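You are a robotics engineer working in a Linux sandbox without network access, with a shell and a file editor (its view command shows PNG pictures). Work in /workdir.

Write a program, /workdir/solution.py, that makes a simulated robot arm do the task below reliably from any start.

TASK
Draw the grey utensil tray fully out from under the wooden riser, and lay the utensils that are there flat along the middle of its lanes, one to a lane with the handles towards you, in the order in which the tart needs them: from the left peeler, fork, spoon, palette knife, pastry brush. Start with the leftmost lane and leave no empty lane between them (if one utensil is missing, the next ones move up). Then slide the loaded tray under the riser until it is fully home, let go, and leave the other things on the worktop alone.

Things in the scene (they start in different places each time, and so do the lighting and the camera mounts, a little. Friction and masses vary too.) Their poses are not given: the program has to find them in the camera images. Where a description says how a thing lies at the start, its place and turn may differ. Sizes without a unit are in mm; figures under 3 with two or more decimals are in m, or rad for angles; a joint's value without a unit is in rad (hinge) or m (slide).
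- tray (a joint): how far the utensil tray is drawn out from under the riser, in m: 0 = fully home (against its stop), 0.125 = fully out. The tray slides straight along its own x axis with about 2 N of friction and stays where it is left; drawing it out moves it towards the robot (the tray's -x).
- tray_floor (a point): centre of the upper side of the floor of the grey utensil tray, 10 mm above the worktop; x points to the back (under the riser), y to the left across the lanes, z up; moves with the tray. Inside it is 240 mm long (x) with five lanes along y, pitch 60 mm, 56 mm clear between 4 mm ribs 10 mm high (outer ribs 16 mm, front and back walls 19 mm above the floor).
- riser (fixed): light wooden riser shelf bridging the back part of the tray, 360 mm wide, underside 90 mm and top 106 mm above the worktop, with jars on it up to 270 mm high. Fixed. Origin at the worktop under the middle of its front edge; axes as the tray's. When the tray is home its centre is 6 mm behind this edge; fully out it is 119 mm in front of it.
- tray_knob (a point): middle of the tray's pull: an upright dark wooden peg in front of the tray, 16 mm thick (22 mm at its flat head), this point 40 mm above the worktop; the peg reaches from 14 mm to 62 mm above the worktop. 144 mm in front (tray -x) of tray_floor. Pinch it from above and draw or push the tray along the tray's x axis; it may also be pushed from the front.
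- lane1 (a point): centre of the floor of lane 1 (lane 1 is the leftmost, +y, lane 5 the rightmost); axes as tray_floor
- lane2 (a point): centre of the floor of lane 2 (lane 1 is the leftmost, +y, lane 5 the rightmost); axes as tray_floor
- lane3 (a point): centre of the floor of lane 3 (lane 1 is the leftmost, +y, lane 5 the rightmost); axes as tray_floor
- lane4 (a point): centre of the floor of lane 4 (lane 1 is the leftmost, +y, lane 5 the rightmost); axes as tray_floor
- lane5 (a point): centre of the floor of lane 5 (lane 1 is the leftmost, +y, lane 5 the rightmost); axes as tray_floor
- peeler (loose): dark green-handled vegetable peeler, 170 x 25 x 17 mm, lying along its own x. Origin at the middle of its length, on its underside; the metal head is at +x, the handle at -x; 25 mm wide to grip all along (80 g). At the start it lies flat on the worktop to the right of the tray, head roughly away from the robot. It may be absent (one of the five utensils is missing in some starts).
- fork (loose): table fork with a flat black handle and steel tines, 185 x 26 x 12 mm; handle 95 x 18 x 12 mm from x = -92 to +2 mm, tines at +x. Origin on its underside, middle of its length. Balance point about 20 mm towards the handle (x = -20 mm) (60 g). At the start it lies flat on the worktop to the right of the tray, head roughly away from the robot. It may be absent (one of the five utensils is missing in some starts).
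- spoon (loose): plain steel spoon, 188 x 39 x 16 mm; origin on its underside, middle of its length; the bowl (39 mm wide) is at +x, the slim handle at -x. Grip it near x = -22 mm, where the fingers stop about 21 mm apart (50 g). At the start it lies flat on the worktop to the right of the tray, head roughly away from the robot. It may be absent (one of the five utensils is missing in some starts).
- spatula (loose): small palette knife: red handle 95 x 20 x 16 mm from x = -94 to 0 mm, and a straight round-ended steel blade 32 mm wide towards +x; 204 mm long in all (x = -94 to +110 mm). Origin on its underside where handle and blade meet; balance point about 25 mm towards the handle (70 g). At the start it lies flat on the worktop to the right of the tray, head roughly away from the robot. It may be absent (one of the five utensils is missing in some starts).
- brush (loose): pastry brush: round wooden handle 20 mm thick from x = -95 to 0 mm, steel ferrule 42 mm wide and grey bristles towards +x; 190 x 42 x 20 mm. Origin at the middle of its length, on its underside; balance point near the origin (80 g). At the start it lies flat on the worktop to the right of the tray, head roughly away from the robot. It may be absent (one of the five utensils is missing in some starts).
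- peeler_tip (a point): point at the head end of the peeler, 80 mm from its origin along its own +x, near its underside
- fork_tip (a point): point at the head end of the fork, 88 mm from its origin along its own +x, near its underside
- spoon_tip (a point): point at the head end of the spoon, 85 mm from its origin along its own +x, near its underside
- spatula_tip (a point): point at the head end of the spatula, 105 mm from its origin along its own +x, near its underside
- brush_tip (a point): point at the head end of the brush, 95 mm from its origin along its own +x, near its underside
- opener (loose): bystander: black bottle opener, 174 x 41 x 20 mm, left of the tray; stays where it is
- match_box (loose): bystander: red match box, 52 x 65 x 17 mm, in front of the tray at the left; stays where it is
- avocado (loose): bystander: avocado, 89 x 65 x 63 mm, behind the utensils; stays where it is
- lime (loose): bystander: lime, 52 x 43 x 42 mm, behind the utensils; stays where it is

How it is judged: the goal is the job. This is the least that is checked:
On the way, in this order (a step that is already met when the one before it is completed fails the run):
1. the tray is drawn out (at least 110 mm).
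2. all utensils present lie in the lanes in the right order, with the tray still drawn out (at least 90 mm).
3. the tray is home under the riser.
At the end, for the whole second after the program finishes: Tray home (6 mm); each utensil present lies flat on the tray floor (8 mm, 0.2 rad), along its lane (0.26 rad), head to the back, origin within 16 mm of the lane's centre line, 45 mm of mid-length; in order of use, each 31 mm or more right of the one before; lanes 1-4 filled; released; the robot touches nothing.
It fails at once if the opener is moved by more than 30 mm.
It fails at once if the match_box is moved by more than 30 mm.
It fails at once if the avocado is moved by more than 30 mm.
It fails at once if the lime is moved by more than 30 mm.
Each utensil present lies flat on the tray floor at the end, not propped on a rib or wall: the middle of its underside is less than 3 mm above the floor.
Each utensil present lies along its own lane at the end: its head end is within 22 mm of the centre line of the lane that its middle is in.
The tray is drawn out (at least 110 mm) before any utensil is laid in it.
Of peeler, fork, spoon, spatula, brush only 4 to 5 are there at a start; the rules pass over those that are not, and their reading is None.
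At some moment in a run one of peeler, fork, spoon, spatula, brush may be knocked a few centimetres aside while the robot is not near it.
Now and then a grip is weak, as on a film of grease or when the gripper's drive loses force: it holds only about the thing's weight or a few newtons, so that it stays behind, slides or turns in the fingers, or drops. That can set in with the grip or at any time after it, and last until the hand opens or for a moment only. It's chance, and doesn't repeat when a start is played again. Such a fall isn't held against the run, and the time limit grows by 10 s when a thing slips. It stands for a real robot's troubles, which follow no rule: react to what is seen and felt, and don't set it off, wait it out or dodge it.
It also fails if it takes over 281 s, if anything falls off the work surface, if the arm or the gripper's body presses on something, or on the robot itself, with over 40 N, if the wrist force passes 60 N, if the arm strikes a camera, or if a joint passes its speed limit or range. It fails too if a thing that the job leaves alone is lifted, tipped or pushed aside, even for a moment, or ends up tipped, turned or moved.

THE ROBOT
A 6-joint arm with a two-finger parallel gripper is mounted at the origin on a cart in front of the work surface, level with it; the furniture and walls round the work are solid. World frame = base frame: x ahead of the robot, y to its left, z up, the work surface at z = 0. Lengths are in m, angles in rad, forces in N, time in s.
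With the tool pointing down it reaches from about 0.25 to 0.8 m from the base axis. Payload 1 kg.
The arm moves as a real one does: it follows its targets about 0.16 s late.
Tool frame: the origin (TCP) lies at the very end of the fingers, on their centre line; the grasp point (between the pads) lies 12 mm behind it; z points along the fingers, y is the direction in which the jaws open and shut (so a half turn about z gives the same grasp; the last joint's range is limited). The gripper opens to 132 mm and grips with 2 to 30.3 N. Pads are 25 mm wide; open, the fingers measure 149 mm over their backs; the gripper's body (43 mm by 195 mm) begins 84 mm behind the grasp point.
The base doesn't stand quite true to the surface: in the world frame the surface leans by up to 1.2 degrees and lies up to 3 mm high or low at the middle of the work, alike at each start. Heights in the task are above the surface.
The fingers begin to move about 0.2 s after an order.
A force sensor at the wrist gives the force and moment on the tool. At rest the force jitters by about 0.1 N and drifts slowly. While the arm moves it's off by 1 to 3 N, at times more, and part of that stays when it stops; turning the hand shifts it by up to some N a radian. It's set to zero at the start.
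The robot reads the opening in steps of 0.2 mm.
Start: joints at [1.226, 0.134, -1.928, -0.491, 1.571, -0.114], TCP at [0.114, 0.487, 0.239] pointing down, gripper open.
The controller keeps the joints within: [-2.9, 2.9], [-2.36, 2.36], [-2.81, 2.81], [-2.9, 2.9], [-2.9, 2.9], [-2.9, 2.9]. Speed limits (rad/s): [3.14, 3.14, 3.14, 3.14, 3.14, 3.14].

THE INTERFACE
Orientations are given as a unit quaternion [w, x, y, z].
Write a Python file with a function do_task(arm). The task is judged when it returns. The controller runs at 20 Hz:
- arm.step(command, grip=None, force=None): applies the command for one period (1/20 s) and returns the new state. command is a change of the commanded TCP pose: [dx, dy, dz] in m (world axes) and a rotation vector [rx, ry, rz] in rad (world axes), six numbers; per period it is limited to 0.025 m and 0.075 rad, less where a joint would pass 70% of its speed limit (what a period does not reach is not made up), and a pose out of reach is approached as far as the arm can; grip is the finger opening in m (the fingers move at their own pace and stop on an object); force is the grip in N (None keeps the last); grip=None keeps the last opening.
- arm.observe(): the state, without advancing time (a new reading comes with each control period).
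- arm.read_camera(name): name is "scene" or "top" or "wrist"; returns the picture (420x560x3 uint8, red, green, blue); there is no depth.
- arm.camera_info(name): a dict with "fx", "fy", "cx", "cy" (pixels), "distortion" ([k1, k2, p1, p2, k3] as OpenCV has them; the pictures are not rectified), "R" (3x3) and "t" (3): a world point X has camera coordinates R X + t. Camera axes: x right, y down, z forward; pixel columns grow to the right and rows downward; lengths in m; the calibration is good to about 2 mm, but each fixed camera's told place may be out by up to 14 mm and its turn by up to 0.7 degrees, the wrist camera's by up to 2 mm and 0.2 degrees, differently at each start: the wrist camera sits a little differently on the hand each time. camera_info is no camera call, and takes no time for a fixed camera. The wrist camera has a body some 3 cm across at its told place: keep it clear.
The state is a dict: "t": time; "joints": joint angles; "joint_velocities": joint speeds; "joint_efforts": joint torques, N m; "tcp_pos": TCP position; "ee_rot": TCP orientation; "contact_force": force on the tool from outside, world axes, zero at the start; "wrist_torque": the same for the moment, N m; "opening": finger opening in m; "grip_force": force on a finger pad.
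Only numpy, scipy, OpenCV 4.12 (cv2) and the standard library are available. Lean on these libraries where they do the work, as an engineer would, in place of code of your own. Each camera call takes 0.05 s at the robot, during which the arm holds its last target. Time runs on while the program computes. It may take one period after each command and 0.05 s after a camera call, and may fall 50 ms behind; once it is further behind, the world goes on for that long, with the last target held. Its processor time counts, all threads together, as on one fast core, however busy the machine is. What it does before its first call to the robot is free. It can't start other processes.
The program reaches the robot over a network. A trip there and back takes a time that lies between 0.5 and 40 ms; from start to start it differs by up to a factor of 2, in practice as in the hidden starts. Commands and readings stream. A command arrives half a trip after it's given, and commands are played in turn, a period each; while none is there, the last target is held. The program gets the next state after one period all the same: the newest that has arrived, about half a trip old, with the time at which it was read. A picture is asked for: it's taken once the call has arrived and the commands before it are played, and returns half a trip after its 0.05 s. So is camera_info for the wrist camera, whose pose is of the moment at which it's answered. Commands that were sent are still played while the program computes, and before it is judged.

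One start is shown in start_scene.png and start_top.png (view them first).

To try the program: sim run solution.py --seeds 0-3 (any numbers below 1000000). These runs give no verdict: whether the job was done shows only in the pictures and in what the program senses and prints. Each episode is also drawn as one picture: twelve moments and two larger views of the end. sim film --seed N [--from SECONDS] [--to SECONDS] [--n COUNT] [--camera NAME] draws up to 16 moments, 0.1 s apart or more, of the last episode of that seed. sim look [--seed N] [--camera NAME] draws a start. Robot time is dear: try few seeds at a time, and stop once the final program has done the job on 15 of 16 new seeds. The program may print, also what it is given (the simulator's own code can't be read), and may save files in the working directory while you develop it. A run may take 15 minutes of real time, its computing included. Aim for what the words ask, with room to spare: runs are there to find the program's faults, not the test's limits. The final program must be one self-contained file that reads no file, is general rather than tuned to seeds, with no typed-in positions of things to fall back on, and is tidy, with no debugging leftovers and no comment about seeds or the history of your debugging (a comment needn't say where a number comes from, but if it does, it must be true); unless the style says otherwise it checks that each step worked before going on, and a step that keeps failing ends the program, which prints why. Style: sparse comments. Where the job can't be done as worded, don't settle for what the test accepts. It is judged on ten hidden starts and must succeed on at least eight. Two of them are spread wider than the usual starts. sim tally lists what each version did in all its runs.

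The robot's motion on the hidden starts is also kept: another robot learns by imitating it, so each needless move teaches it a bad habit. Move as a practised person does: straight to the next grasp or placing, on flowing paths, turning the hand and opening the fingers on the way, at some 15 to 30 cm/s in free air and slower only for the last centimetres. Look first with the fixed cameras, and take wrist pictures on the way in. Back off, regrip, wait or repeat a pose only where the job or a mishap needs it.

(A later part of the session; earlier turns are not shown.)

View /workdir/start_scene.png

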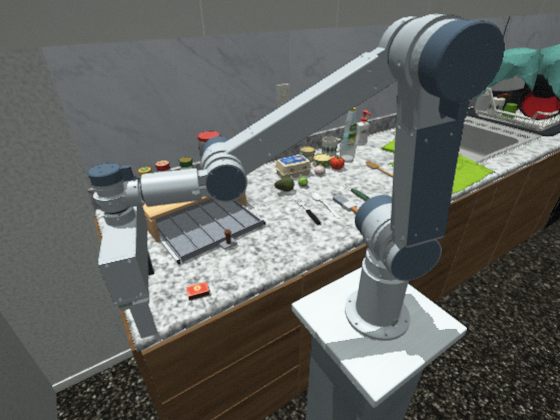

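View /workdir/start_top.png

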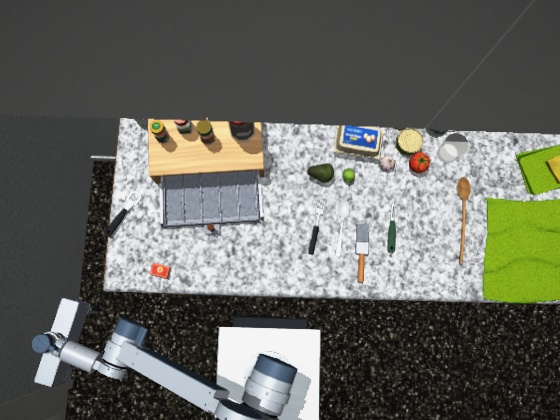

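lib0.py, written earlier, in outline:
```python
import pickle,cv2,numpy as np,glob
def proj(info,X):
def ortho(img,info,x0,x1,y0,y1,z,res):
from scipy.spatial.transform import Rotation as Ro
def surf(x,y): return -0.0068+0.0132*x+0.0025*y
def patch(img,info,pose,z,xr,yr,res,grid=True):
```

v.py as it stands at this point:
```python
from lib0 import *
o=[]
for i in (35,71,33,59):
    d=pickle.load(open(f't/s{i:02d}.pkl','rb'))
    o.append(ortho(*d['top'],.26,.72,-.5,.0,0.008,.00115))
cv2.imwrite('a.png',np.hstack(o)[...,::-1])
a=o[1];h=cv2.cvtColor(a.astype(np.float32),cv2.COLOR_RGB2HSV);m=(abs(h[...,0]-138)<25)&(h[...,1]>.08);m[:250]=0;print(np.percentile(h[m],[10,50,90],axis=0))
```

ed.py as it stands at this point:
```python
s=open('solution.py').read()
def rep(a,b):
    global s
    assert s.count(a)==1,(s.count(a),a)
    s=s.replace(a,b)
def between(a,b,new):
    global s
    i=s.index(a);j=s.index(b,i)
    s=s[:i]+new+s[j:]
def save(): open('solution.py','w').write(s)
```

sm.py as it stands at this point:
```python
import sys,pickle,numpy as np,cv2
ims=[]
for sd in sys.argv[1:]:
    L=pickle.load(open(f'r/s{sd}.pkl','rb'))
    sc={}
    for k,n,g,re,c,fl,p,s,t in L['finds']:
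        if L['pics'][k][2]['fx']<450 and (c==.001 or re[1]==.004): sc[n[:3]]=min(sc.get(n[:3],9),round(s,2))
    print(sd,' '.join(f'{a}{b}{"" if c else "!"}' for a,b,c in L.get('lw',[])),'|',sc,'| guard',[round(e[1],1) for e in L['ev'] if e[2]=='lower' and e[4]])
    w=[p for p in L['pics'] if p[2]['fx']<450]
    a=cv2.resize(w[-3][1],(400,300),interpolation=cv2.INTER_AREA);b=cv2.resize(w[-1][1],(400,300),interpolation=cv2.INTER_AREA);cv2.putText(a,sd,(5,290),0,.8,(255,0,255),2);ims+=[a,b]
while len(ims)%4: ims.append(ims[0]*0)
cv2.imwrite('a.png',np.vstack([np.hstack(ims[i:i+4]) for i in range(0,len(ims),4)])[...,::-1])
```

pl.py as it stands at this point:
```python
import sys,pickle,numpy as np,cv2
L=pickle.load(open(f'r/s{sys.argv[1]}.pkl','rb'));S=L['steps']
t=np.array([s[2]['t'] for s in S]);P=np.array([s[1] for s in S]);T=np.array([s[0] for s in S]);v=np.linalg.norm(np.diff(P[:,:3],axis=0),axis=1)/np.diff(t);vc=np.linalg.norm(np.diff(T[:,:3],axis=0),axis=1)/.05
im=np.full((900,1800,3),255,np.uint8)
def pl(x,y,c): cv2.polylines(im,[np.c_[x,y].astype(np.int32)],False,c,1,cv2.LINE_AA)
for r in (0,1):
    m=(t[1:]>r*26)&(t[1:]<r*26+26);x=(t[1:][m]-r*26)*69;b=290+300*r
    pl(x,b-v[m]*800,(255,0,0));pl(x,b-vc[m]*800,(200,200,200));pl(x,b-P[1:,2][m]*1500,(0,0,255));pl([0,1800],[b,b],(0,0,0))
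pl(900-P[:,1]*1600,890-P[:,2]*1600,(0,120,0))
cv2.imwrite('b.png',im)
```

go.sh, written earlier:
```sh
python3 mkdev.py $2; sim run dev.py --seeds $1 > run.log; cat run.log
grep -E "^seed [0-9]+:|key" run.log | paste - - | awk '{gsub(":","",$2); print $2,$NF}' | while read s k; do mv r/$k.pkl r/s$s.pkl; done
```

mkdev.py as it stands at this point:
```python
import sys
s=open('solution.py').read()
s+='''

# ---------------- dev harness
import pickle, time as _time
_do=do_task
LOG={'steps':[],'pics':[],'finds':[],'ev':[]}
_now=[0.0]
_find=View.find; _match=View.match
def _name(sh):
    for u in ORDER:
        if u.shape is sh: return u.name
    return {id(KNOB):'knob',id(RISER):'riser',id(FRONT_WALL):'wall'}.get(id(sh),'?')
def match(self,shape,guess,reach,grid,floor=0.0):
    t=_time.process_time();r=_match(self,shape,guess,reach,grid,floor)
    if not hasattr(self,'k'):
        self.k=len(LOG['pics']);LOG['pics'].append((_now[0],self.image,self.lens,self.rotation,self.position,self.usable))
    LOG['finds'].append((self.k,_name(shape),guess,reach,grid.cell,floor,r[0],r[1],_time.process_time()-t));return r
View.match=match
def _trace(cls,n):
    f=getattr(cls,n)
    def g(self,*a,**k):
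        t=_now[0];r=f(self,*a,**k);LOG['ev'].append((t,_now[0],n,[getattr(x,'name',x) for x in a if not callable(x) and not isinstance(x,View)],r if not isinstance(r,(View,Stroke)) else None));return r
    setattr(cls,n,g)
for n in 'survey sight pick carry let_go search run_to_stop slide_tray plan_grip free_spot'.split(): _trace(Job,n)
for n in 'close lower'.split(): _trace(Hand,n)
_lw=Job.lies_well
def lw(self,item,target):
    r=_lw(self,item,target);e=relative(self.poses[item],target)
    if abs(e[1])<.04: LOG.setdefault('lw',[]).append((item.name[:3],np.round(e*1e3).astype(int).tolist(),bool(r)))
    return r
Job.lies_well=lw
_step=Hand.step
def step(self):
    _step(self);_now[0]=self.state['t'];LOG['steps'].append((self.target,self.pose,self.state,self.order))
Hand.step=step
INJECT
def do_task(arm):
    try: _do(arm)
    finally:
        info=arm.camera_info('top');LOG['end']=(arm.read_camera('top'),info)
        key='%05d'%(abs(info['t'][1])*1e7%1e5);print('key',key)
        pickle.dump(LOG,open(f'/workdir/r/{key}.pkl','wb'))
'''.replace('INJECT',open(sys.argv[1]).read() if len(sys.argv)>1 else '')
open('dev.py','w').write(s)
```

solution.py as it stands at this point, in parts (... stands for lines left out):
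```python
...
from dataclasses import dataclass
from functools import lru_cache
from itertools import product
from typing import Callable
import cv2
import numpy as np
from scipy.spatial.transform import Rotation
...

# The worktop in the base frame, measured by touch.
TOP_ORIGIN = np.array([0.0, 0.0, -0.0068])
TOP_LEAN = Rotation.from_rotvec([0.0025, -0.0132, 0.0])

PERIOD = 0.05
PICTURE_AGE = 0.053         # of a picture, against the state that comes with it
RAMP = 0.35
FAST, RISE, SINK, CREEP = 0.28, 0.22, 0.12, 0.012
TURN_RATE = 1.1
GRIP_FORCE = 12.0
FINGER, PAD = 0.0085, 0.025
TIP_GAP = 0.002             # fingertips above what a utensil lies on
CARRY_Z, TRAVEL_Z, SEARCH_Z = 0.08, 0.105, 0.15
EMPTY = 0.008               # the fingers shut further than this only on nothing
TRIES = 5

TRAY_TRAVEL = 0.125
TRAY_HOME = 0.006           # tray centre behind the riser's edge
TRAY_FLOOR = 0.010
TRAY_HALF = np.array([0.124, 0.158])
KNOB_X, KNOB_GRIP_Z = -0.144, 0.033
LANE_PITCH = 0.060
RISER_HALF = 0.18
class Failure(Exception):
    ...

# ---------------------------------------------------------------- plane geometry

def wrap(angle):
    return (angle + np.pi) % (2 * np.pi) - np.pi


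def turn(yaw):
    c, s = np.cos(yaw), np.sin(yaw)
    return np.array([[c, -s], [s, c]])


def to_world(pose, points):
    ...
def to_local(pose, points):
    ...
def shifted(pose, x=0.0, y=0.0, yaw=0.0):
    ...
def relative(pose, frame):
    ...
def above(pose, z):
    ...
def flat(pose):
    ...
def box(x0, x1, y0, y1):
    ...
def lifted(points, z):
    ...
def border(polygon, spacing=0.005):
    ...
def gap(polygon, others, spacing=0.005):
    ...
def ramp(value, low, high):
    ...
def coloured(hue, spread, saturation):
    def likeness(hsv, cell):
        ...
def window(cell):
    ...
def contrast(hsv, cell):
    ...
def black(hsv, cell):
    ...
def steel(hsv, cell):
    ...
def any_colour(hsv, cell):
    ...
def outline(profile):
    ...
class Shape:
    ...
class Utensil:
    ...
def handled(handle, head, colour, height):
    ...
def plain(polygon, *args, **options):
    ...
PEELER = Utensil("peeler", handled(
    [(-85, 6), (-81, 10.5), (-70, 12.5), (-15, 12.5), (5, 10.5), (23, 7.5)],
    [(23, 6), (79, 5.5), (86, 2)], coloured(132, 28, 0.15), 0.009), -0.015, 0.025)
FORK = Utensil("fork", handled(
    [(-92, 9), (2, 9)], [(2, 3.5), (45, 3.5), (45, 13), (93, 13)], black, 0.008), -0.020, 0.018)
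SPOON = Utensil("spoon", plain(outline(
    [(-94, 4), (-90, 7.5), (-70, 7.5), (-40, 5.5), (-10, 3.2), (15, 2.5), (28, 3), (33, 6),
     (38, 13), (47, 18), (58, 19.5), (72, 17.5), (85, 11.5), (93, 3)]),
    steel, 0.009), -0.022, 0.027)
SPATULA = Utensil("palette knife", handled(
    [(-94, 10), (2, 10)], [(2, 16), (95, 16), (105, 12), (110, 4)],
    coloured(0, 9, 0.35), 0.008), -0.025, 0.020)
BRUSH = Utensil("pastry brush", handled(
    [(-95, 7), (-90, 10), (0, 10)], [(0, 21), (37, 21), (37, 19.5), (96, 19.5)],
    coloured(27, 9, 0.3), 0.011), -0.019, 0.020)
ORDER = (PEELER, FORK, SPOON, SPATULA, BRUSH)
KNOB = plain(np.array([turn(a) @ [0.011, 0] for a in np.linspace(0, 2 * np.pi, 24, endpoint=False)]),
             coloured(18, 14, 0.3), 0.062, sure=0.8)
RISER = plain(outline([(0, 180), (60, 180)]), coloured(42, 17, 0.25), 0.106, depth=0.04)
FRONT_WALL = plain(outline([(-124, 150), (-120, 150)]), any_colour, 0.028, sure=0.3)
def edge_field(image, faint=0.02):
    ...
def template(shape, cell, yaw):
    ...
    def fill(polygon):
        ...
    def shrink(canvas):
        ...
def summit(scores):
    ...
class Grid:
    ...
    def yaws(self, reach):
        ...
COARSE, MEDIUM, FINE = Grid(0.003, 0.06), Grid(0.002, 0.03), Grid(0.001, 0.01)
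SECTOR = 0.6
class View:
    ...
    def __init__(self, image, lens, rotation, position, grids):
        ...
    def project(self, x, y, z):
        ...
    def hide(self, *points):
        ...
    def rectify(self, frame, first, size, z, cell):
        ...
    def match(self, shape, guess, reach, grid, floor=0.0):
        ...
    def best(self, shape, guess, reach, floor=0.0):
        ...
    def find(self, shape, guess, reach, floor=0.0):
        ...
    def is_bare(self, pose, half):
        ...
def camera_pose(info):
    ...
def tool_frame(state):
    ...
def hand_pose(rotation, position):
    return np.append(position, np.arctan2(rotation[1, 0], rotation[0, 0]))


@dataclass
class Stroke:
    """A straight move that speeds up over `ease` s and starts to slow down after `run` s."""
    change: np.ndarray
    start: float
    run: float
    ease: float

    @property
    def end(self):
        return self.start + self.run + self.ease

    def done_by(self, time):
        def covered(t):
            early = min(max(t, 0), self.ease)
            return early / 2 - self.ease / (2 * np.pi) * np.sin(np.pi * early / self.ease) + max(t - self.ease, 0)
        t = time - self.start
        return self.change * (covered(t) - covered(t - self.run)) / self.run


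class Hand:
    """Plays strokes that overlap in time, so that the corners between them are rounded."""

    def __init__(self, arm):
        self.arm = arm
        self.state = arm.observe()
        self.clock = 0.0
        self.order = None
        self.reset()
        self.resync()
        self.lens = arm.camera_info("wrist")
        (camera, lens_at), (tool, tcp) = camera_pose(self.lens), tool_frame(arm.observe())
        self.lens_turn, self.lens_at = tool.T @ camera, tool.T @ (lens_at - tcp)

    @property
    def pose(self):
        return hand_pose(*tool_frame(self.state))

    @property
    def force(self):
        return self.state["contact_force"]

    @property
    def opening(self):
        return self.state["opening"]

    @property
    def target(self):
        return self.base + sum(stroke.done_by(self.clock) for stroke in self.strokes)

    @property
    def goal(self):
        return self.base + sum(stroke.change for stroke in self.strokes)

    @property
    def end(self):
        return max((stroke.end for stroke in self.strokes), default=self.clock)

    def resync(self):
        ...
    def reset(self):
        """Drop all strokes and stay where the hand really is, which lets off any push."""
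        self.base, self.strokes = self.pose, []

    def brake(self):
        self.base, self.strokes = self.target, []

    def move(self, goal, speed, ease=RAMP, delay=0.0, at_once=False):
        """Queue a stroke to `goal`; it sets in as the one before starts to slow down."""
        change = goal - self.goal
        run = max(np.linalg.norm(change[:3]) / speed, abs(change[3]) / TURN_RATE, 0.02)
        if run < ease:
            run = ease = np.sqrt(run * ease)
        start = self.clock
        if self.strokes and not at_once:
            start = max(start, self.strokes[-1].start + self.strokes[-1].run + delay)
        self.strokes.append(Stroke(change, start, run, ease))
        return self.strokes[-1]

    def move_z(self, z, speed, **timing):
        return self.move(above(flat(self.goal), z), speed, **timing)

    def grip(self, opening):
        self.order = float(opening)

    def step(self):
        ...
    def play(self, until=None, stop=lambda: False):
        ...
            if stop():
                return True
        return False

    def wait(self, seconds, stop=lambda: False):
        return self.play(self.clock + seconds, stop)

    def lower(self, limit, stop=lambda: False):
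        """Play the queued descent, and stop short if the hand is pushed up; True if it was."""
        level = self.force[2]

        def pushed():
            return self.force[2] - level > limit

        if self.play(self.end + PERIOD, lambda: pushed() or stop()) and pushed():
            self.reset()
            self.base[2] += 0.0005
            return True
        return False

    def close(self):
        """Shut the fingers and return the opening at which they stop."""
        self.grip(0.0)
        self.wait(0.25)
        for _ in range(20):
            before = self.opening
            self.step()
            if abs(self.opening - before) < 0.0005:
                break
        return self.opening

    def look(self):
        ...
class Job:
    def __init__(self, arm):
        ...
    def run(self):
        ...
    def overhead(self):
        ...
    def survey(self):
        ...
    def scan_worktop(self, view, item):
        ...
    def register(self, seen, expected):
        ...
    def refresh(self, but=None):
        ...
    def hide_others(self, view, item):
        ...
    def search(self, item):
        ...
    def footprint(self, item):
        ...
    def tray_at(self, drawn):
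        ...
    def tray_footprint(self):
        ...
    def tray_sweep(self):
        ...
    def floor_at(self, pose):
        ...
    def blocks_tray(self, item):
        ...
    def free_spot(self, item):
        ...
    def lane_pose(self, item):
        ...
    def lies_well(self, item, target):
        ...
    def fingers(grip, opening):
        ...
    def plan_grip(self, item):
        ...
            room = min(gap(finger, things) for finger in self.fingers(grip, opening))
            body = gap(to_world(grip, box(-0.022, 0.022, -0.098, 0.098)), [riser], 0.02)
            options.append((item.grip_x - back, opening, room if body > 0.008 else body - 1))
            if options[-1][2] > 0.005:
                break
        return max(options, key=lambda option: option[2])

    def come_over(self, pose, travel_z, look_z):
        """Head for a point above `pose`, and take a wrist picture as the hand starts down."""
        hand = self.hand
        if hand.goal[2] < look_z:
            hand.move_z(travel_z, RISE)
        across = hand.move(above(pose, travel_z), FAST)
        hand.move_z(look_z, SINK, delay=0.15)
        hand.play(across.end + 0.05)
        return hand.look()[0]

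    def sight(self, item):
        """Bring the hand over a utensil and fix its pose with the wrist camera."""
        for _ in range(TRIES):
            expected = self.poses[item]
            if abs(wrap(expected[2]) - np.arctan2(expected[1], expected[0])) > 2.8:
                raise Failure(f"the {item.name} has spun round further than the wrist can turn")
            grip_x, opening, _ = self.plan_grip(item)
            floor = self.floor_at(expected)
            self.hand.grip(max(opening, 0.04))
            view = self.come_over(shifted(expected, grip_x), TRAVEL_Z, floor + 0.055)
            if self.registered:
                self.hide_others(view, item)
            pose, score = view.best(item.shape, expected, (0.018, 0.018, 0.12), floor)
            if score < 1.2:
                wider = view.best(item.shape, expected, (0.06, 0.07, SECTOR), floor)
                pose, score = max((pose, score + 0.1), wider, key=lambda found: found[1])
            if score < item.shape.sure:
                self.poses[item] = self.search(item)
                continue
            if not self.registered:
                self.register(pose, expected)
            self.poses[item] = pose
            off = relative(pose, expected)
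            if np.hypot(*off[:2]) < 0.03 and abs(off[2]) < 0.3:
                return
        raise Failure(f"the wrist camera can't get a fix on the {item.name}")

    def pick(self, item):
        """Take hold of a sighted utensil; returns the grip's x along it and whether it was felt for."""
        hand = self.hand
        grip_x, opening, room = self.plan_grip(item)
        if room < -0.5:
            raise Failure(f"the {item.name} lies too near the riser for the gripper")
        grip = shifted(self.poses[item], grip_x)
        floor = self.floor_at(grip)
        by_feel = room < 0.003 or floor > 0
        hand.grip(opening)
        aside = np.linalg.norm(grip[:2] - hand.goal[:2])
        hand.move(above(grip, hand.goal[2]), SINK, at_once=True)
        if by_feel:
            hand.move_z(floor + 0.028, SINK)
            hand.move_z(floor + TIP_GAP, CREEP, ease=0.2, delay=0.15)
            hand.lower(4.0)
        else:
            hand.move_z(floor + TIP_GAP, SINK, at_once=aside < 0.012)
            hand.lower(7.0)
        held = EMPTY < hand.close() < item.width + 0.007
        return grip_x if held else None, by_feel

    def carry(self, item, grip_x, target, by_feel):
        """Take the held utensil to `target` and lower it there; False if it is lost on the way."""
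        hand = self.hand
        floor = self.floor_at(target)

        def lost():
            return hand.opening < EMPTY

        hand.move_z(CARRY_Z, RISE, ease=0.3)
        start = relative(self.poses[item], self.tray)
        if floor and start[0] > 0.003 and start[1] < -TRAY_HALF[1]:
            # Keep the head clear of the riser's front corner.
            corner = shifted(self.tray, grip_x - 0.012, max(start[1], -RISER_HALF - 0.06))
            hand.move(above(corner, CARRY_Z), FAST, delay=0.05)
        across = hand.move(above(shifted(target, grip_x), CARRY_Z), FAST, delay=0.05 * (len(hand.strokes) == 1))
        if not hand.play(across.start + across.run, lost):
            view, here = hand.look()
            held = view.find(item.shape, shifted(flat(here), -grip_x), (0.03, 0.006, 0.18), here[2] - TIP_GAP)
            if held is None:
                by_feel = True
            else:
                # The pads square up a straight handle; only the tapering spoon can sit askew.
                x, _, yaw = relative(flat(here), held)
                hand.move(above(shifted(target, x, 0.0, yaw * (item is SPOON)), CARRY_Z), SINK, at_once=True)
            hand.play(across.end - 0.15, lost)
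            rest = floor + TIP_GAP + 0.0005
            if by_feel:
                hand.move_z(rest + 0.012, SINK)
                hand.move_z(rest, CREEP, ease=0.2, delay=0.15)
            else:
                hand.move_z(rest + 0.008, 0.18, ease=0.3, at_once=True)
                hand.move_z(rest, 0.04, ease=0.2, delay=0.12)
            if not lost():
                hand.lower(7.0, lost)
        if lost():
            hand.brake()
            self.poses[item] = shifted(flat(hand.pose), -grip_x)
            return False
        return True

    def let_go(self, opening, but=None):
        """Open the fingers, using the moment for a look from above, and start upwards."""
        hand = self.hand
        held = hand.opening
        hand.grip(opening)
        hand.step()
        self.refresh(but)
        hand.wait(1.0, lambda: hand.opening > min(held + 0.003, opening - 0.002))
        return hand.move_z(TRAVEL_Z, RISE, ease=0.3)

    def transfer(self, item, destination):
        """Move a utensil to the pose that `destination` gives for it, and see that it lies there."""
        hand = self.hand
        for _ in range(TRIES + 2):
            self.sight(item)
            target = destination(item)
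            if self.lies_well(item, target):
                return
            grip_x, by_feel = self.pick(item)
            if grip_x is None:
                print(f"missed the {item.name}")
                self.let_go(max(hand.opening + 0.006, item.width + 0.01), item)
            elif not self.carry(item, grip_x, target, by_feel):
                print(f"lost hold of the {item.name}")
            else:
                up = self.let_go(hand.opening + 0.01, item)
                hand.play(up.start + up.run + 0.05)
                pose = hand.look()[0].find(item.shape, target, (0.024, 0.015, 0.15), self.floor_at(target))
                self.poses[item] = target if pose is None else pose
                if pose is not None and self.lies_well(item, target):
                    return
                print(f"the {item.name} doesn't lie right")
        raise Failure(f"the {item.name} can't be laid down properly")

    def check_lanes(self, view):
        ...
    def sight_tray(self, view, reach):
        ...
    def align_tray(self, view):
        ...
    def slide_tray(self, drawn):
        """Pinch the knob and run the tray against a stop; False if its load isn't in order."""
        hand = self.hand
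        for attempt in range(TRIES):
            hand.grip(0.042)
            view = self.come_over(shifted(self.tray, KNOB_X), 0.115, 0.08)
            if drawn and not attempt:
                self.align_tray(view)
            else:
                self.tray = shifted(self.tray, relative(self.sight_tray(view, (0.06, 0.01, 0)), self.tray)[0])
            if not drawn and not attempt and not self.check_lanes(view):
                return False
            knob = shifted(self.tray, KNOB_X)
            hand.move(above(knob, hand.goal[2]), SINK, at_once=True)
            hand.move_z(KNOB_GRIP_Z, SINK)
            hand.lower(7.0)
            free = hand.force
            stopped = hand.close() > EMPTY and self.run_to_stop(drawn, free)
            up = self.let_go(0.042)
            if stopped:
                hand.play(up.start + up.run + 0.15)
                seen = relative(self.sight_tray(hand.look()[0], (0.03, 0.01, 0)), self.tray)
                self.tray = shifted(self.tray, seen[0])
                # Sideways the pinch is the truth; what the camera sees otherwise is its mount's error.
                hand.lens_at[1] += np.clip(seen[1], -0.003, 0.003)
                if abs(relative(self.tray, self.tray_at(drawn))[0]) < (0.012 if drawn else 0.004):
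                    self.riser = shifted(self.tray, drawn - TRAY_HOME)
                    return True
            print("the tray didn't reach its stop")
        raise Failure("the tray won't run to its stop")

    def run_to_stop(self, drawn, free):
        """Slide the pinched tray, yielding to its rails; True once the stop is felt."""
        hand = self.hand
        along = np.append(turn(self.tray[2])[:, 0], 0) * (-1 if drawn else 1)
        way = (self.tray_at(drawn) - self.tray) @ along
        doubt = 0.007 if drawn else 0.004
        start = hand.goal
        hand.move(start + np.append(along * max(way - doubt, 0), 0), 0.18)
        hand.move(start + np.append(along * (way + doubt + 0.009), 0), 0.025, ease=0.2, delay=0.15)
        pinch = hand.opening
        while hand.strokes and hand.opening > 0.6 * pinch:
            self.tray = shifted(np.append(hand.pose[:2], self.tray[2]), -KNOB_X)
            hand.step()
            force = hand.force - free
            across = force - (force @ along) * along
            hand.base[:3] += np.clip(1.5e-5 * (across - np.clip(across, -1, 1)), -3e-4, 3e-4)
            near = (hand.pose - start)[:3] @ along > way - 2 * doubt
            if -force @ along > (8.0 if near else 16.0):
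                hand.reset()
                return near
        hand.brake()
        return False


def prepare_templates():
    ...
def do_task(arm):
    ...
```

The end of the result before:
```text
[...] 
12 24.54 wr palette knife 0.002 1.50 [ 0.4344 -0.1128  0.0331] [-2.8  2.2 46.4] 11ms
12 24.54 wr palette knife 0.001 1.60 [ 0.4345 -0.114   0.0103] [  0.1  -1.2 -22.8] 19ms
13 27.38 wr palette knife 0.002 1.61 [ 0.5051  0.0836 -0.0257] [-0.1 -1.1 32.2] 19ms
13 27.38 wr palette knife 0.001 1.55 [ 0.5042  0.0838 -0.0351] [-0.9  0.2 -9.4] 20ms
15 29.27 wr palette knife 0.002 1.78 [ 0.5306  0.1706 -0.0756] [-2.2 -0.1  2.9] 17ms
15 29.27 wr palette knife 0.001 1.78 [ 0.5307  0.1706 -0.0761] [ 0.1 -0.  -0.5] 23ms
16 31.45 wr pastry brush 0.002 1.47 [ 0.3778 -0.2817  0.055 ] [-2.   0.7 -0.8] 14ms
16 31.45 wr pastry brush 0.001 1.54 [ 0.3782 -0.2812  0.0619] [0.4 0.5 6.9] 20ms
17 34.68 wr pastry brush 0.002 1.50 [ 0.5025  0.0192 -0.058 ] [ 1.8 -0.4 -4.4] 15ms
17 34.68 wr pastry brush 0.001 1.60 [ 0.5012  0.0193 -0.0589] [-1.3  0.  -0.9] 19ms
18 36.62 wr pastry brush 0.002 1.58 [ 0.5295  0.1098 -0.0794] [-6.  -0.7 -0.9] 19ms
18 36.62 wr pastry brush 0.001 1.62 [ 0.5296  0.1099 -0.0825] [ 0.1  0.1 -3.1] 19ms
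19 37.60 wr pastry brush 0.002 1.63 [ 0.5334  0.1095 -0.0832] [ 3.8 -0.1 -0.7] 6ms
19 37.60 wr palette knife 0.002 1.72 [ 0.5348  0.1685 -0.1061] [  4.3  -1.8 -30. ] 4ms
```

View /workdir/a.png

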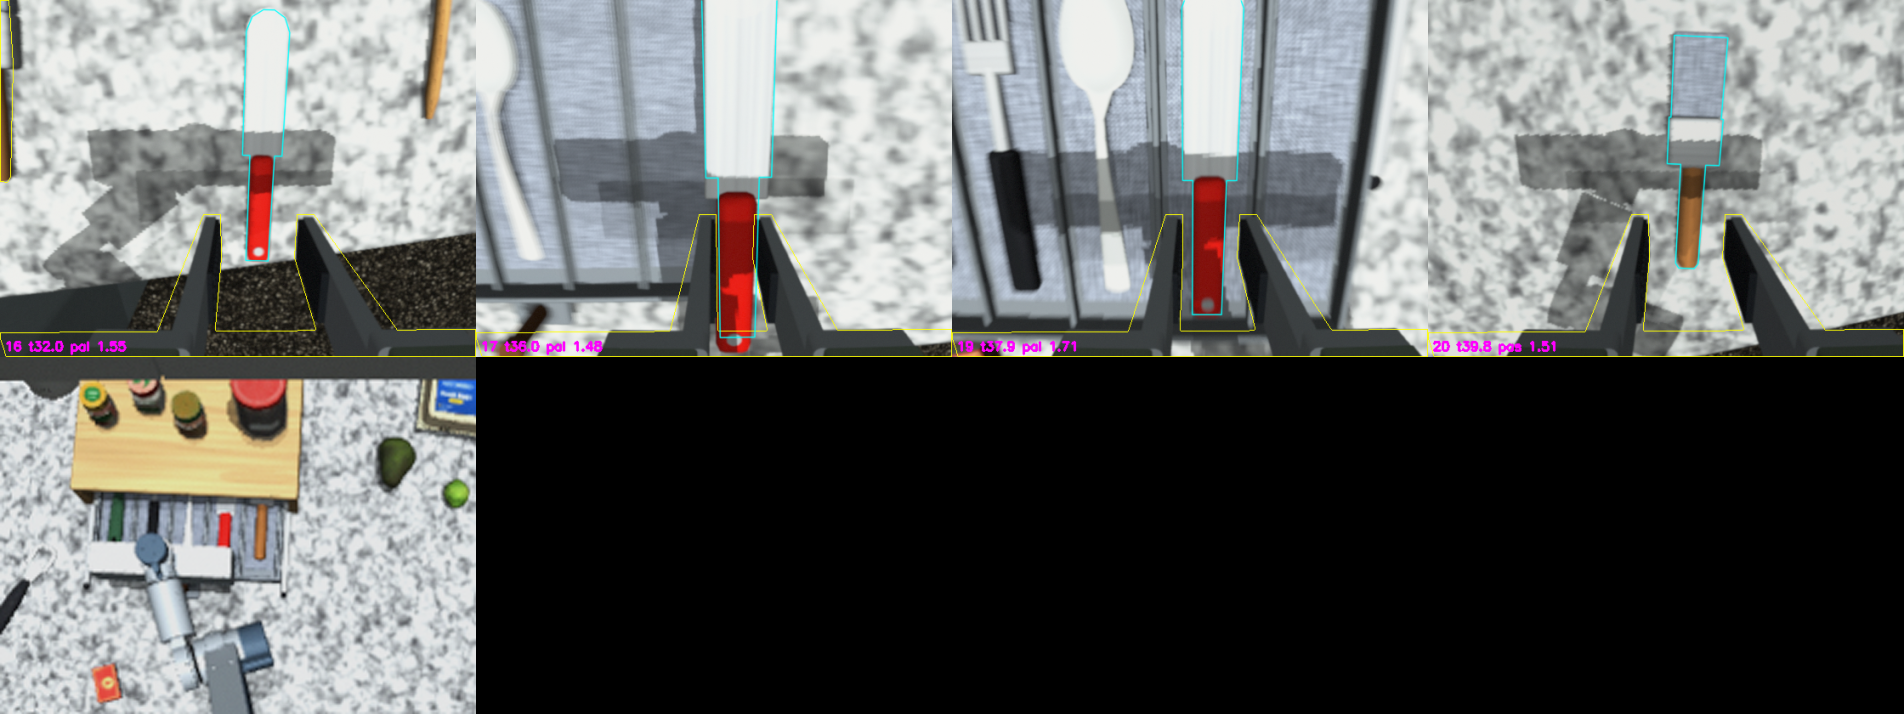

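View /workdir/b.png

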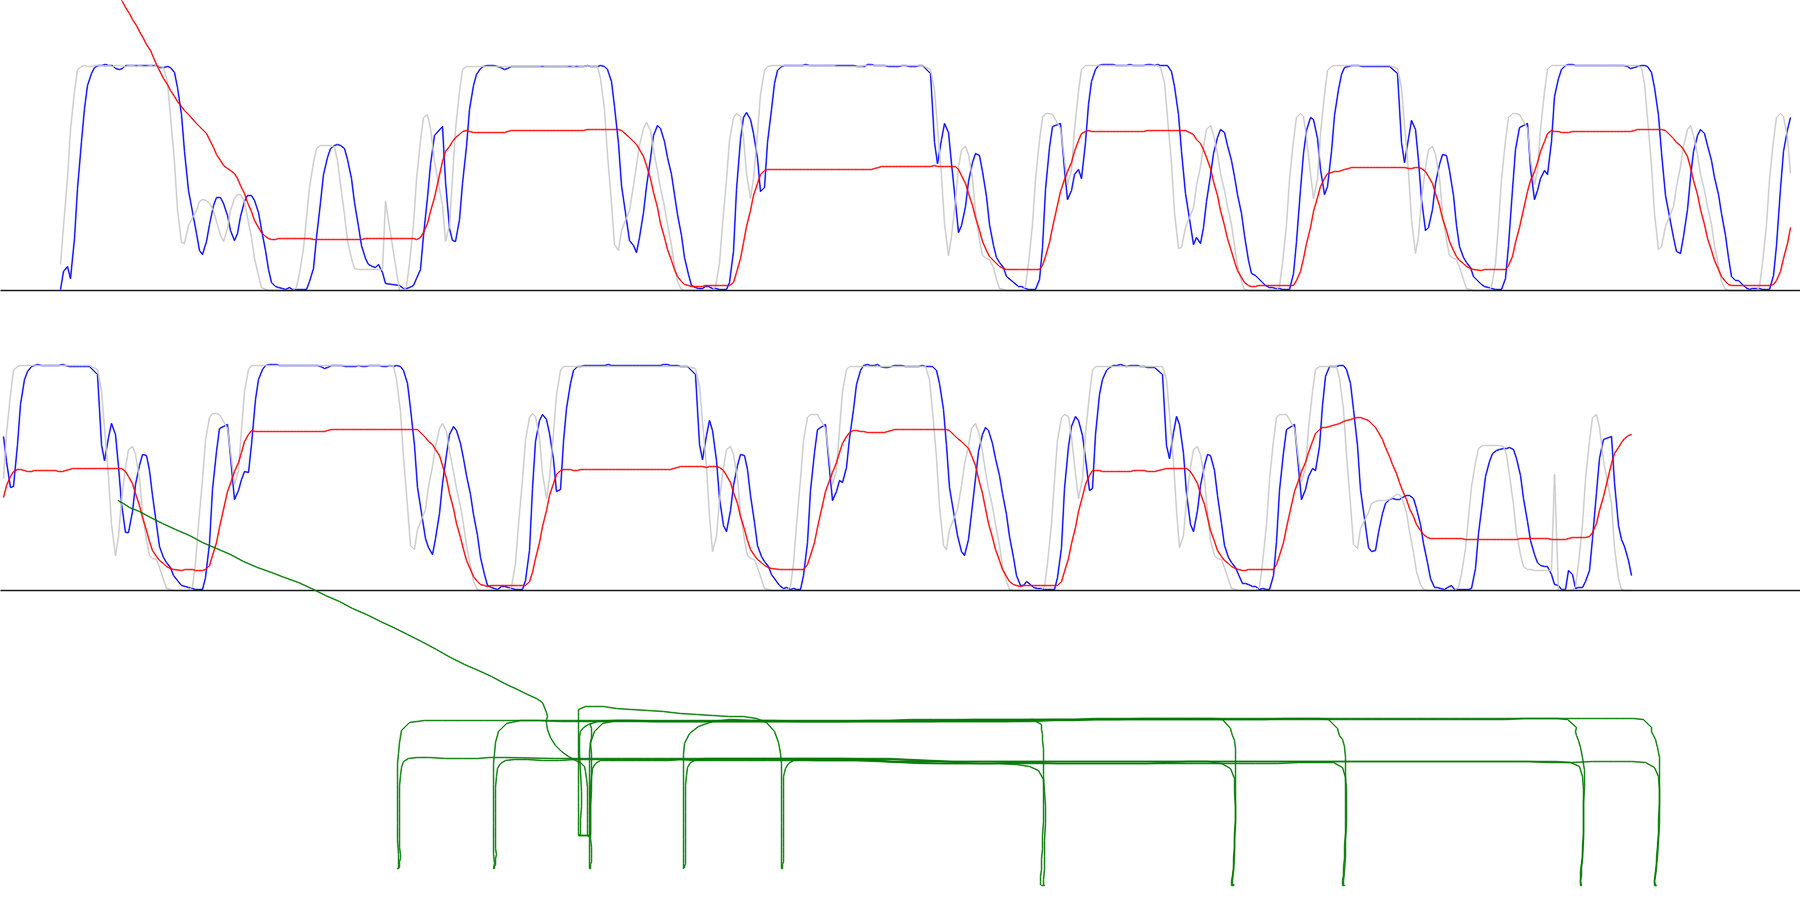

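```bash
cd /workdir; cat > v.py <<'E'
from lib0 import *
d=pickle.load(open('t/s01.pkl','rb'))
cv2.imwrite('a.png',cv2.resize(np.clip(d['scene'][0][:220]*1.5,0,255).astype(np.uint8),None,fx=2.5,fy=2.5)[...,::-1])
def ray(info,uv):
    n=np.array([(uv[0]-info['cx'])/info['fx'],(uv[1]-info['cy'])/info['fy'],1]);return -info['R'].T@info['t'],info['R'].T@n
col=d['top'][0][90:140,300].astype(int).sum(1);r=90+np.abs(np.diff(col)).argmax();o,v=ray(d['top'][1],(300,r));print(r,o,v)
col=d['scene'][0][20:70,130].astype(int).sum(1);r=20+np.abs(np.diff(col)).argmax();p,w=ray(d['scene'][1],(130,r));print(r,p,w)
t=np.linalg.solve(np.c_[v[[0,2]],-w[[0,2]]],(p-o)[[0,2]]);print(o+t[0]*v)
E
python3 v.py
python3 - <<'E'
from ed import *
rep("RAMP = 0.35\nFAST, RISE, SINK, CREEP = 0.28, 0.22, 0.12, 0.012","FAST, RISE, SINK, CREEP = 0.28, 0.17, 0.15, 0.012")
rep("0.08, 0.105, 0.15","0.08, 0.12, 0.15")
rep('''    @property
    def end(self):
        return self.start + self.run + self.ease
''','''    @property
    def slows(self):
        return self.start + self.run

    @property
    def end(self):
        return self.slows + self.ease
''')
between('    def move(self','    def move_z','''    def move(self, goal, speed, ease=0.35, start=None):
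        """Queue a stroke to `goal`; by default it sets in as the one before starts to slow down."""
        change = goal - self.goal
        change[3] = wrap(goal[3] - bearing(goal)) + bearing(goal) - self.goal[3]
        run = max(np.linalg.norm(change[:3]) / speed, abs(change[3]) / TURN_RATE, 0.02)
        if run < ease:
            run = ease = np.sqrt(run * ease)
        if start is None:
            start = self.strokes[-1].slows if self.strokes else self.clock
        self.strokes.append(Stroke(change, max(start, self.clock), run, ease))
        return self.strokes[-1]

''')
rep('''def turn(yaw):''','''def bearing(pose):
    return np.arctan2(pose[1], pose[0])


def turn(yaw):''')
rep("abs(wrap(expected[2]) - np.arctan2(expected[1], expected[0])) > 2.8","abs(wrap(expected[2] - bearing(expected))) > 2.8")
between('    def lower(self','    def close(self','''    def lower(self, limit, until=None, stop=lambda: False):
        """Play the queued descent, and stop short if the hand is pushed up; True if it was."""
        level = self.force[2]

        def pushed():
            return self.force[2] - level > limit

        if self.play(until or self.end + PERIOD, lambda: pushed() or stop()) and pushed():
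            self.reset()
            self.base[2] += 0.0005
            return True
        return False

''')
between('    def come_over(','    def sight(self','''    def come_over(self, pose, look_z):
        """Arc over to a point above `pose`, and take a wrist picture on the way down to `look_z`."""
        hand = self.hand
        start = hand.clock
        if hand.goal[2] < TRAVEL_Z - 0.01:
            start = hand.move_z(TRAVEL_Z, RISE, start=start).start
        start += max(0.06 - hand.target[2], 0) / RISE * 1.5
        across = hand.move(above(pose, max(TRAVEL_Z, look_z + 0.06)), FAST, ease=0.55, start=start)
        down = hand.move_z(look_z, SINK, start=across.slows + 0.1)
        hand.play(max(across.end, down.slows) + 0.05)
        return hand.look()[0]

''')
rep("self.come_over(shifted(expected, grip_x), TRAVEL_Z, floor + 0.055)","self.come_over(shifted(expected, grip_x), floor + 0.045)")
rep("self.come_over(shifted(self.tray, KNOB_X), 0.115, 0.08)","self.come_over(shifted(self.tray, KNOB_X), 0.072)")
between('        aside = np.linalg.norm(grip','        held = EMPTY','''        if by_feel:
            self.home_in(grip, floor + 0.028)
            hand.move_z(floor + TIP_GAP, CREEP, ease=0.2, start=hand.end - 0.15)
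            hand.lower(4.0)
        else:
            self.home_in(grip, floor + TIP_GAP)
            hand.lower(7.0)
''')
rep('''    def sight(self, item):''','''    def home_in(self, pose, z):
        """Carry on down to `pose`; a large correction sideways is made first."""
        hand = self.hand
        aside = hand.move(above(pose, hand.goal[2]), SINK, start=hand.clock)
        return hand.move_z(z, 0.1, start=max(hand.clock, aside.end - 0.3))

    def sight(self, item):''')
between('        hand.move_z(CARRY_Z, RISE','    def let_go','''        start = hand.move_z(CARRY_Z, RISE, ease=0.45).start + 0.33
        offset = relative(self.poses[item], self.tray)
        if floor and offset[0] > 0.003 and offset[1] < -TRAY_HALF[1]:
            # Keep the head clear of the riser's front corner.
            corner = shifted(self.tray, grip_x - 0.012, max(offset[1], -RISER_HALF - 0.07))
            start = hand.move(above(corner, CARRY_Z), FAST, ease=0.5, start=start).slows
        across = hand.move(above(shifted(target, grip_x), CARRY_Z), FAST, ease=0.5, start=start)
        down = hand.move_z(floor + 0.028, SINK, start=max(across.slows, start + 0.3) + 0.05)
        hand.play(down.start, lost)
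        if not lost():
            by_feel |= hand.lower(7.0, down.slows + 0.15, lost)
        if not lost():
            in_hand = self.sight_in_hand(item, grip_x)
            by_feel |= in_hand is None
            place = shifted(target, grip_x) if in_hand is None else shifted(target, *in_hand)
            rest = floor + TIP_GAP + 0.0005
            aside = hand.move(above(place, hand.goal[2]), SINK, start=hand.clock)
            hand.move_z(rest, CREEP if by_feel else 0.05, ease=0.3, start=aside.end - 0.25)
            hand.lower(7.0, stop=lost)
        if lost():
            hand.brake()
            self.poses[item] = shifted(flat(hand.pose), -grip_x)
            return False
        return True

    def sight_in_hand(self, item, grip_x):
        """Where the hand now is on the held utensil, as (x, y, yaw); None if it doesn't hang level."""
        view, here = self.hand.look()
        expected, floor = shifted(flat(here), -grip_x), here[2] - TIP_GAP
        # The pads square up a straight handle; only the tapering spoon can sit askew.
        askew = item is SPOON
        pose, score = view.best(item.shape, expected, (0.04, 0.004, 0.15 * askew), floor)
        if score < item.shape.sure:
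            return None
        if score < view.match(item.shape, expected, (0.002, 0.002, 0.01), FINE, floor)[1] + 0.1:
            return grip_x, 0.0, 0.0
        x, _, yaw = relative(flat(here), pose)
        return x, 0.0, yaw

''')
rep("return hand.move_z(TRAVEL_Z, RISE, ease=0.3)","return hand.move_z(TRAVEL_Z, RISE)")
rep("hand.play(up.start + up.run + 0.05)","hand.play(up.start + 0.6)")
rep("hand.play(up.start + up.run + 0.15)","hand.play(up.start + 0.5)")
rep('''            knob = shifted(self.tray, KNOB_X)
            hand.move(above(knob, hand.goal[2]), SINK, at_once=True)
            hand.move_z(KNOB_GRIP_Z, SINK)
''','''            self.home_in(shifted(self.tray, KNOB_X), KNOB_GRIP_Z)
''')
rep('''        hand.move(start + np.append(along * max(way - doubt, 0), 0), 0.18)
''','''        swift = hand.move(start + np.append(along * max(way - doubt, 0), 0), 0.18)
''')
rep("0.025, ease=0.2, delay=0.15)","0.025, ease=0.2, start=swift.end - 0.2)")
save()
E
sed -i 's/bash go.sh//' go.sh; sed -i "s/'survey sight pick/'survey sight_in_hand sight pick/" mkdev.py; bash go.sh 31-32; python3 sm.py 31 32; python3 pl.py 32; python3 an.py 32 e | grep in_hand; python3 an.py 32 p 0 24; cp a.png c.png; python3 v.py >/dev/null
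```

View /workdir/b.png

View /workdir/c.png

```text
112 [ 0.2051629  -0.0124143   1.54192101] [ 0.37551598 -0.04090932 -0.94955027]
37 [-0.32866564  0.50740281  0.658734  ] [ 1.19554118 -0.20011528 -0.07920504]
[ 0.57819397 -0.05305291  0.59865422]
seed 31: ran (54.94 s, 0.92 s of it while the program computed)
   {'wrist_N': 27.51, 'joint_speed': 0.31}
seed 32: ran (54.52 s, 0.88 s of it while the program computed)
   {'wrist_N': 24.93, 'joint_speed': 0.27}
2 run
31 pee[-1, 0, -2] for[0, 0, -6] spo[0, 0, 2] pal[-1, 0, -1] pas[-1, 0, 8] | {'kno': 1.48, 'wal': 0.87, 'pee': 1.67, 'for': 1.66, 'spo': 1.35, 'pal': 1.61, 'pas': 1.53} | guard []
32 pee[-2, 0, -3] for[-1, 0, 3] spo[0, 0, 0] pal[-2, 0, -1] pas[-4, 0, -4] | {'kno': 1.47, 'wal': 0.88, 'pee': 1.51, 'for': 1.61, 'spo': 1.28, 'pal': 1.57, 'pas': 1.58} | guard []
14.20-14.20 sight_in_hand peeler -0.015 -> (-0.015, 0.0, 0.0)
21.58-21.58 sight_in_hand fork -0.02 -> (-0.02, 0.0, 0.0)
29.34-29.34 sight_in_hand spoon -0.022 -> (-0.022, 0.0, 0.0)
38.61-38.61 sight_in_hand palette knife -0.025 -> (-0.025, 0.0, 0.0)
45.98-45.98 sight_in_hand pastry brush -0.019 -> (-0.019, 0.0, 0.0)
```

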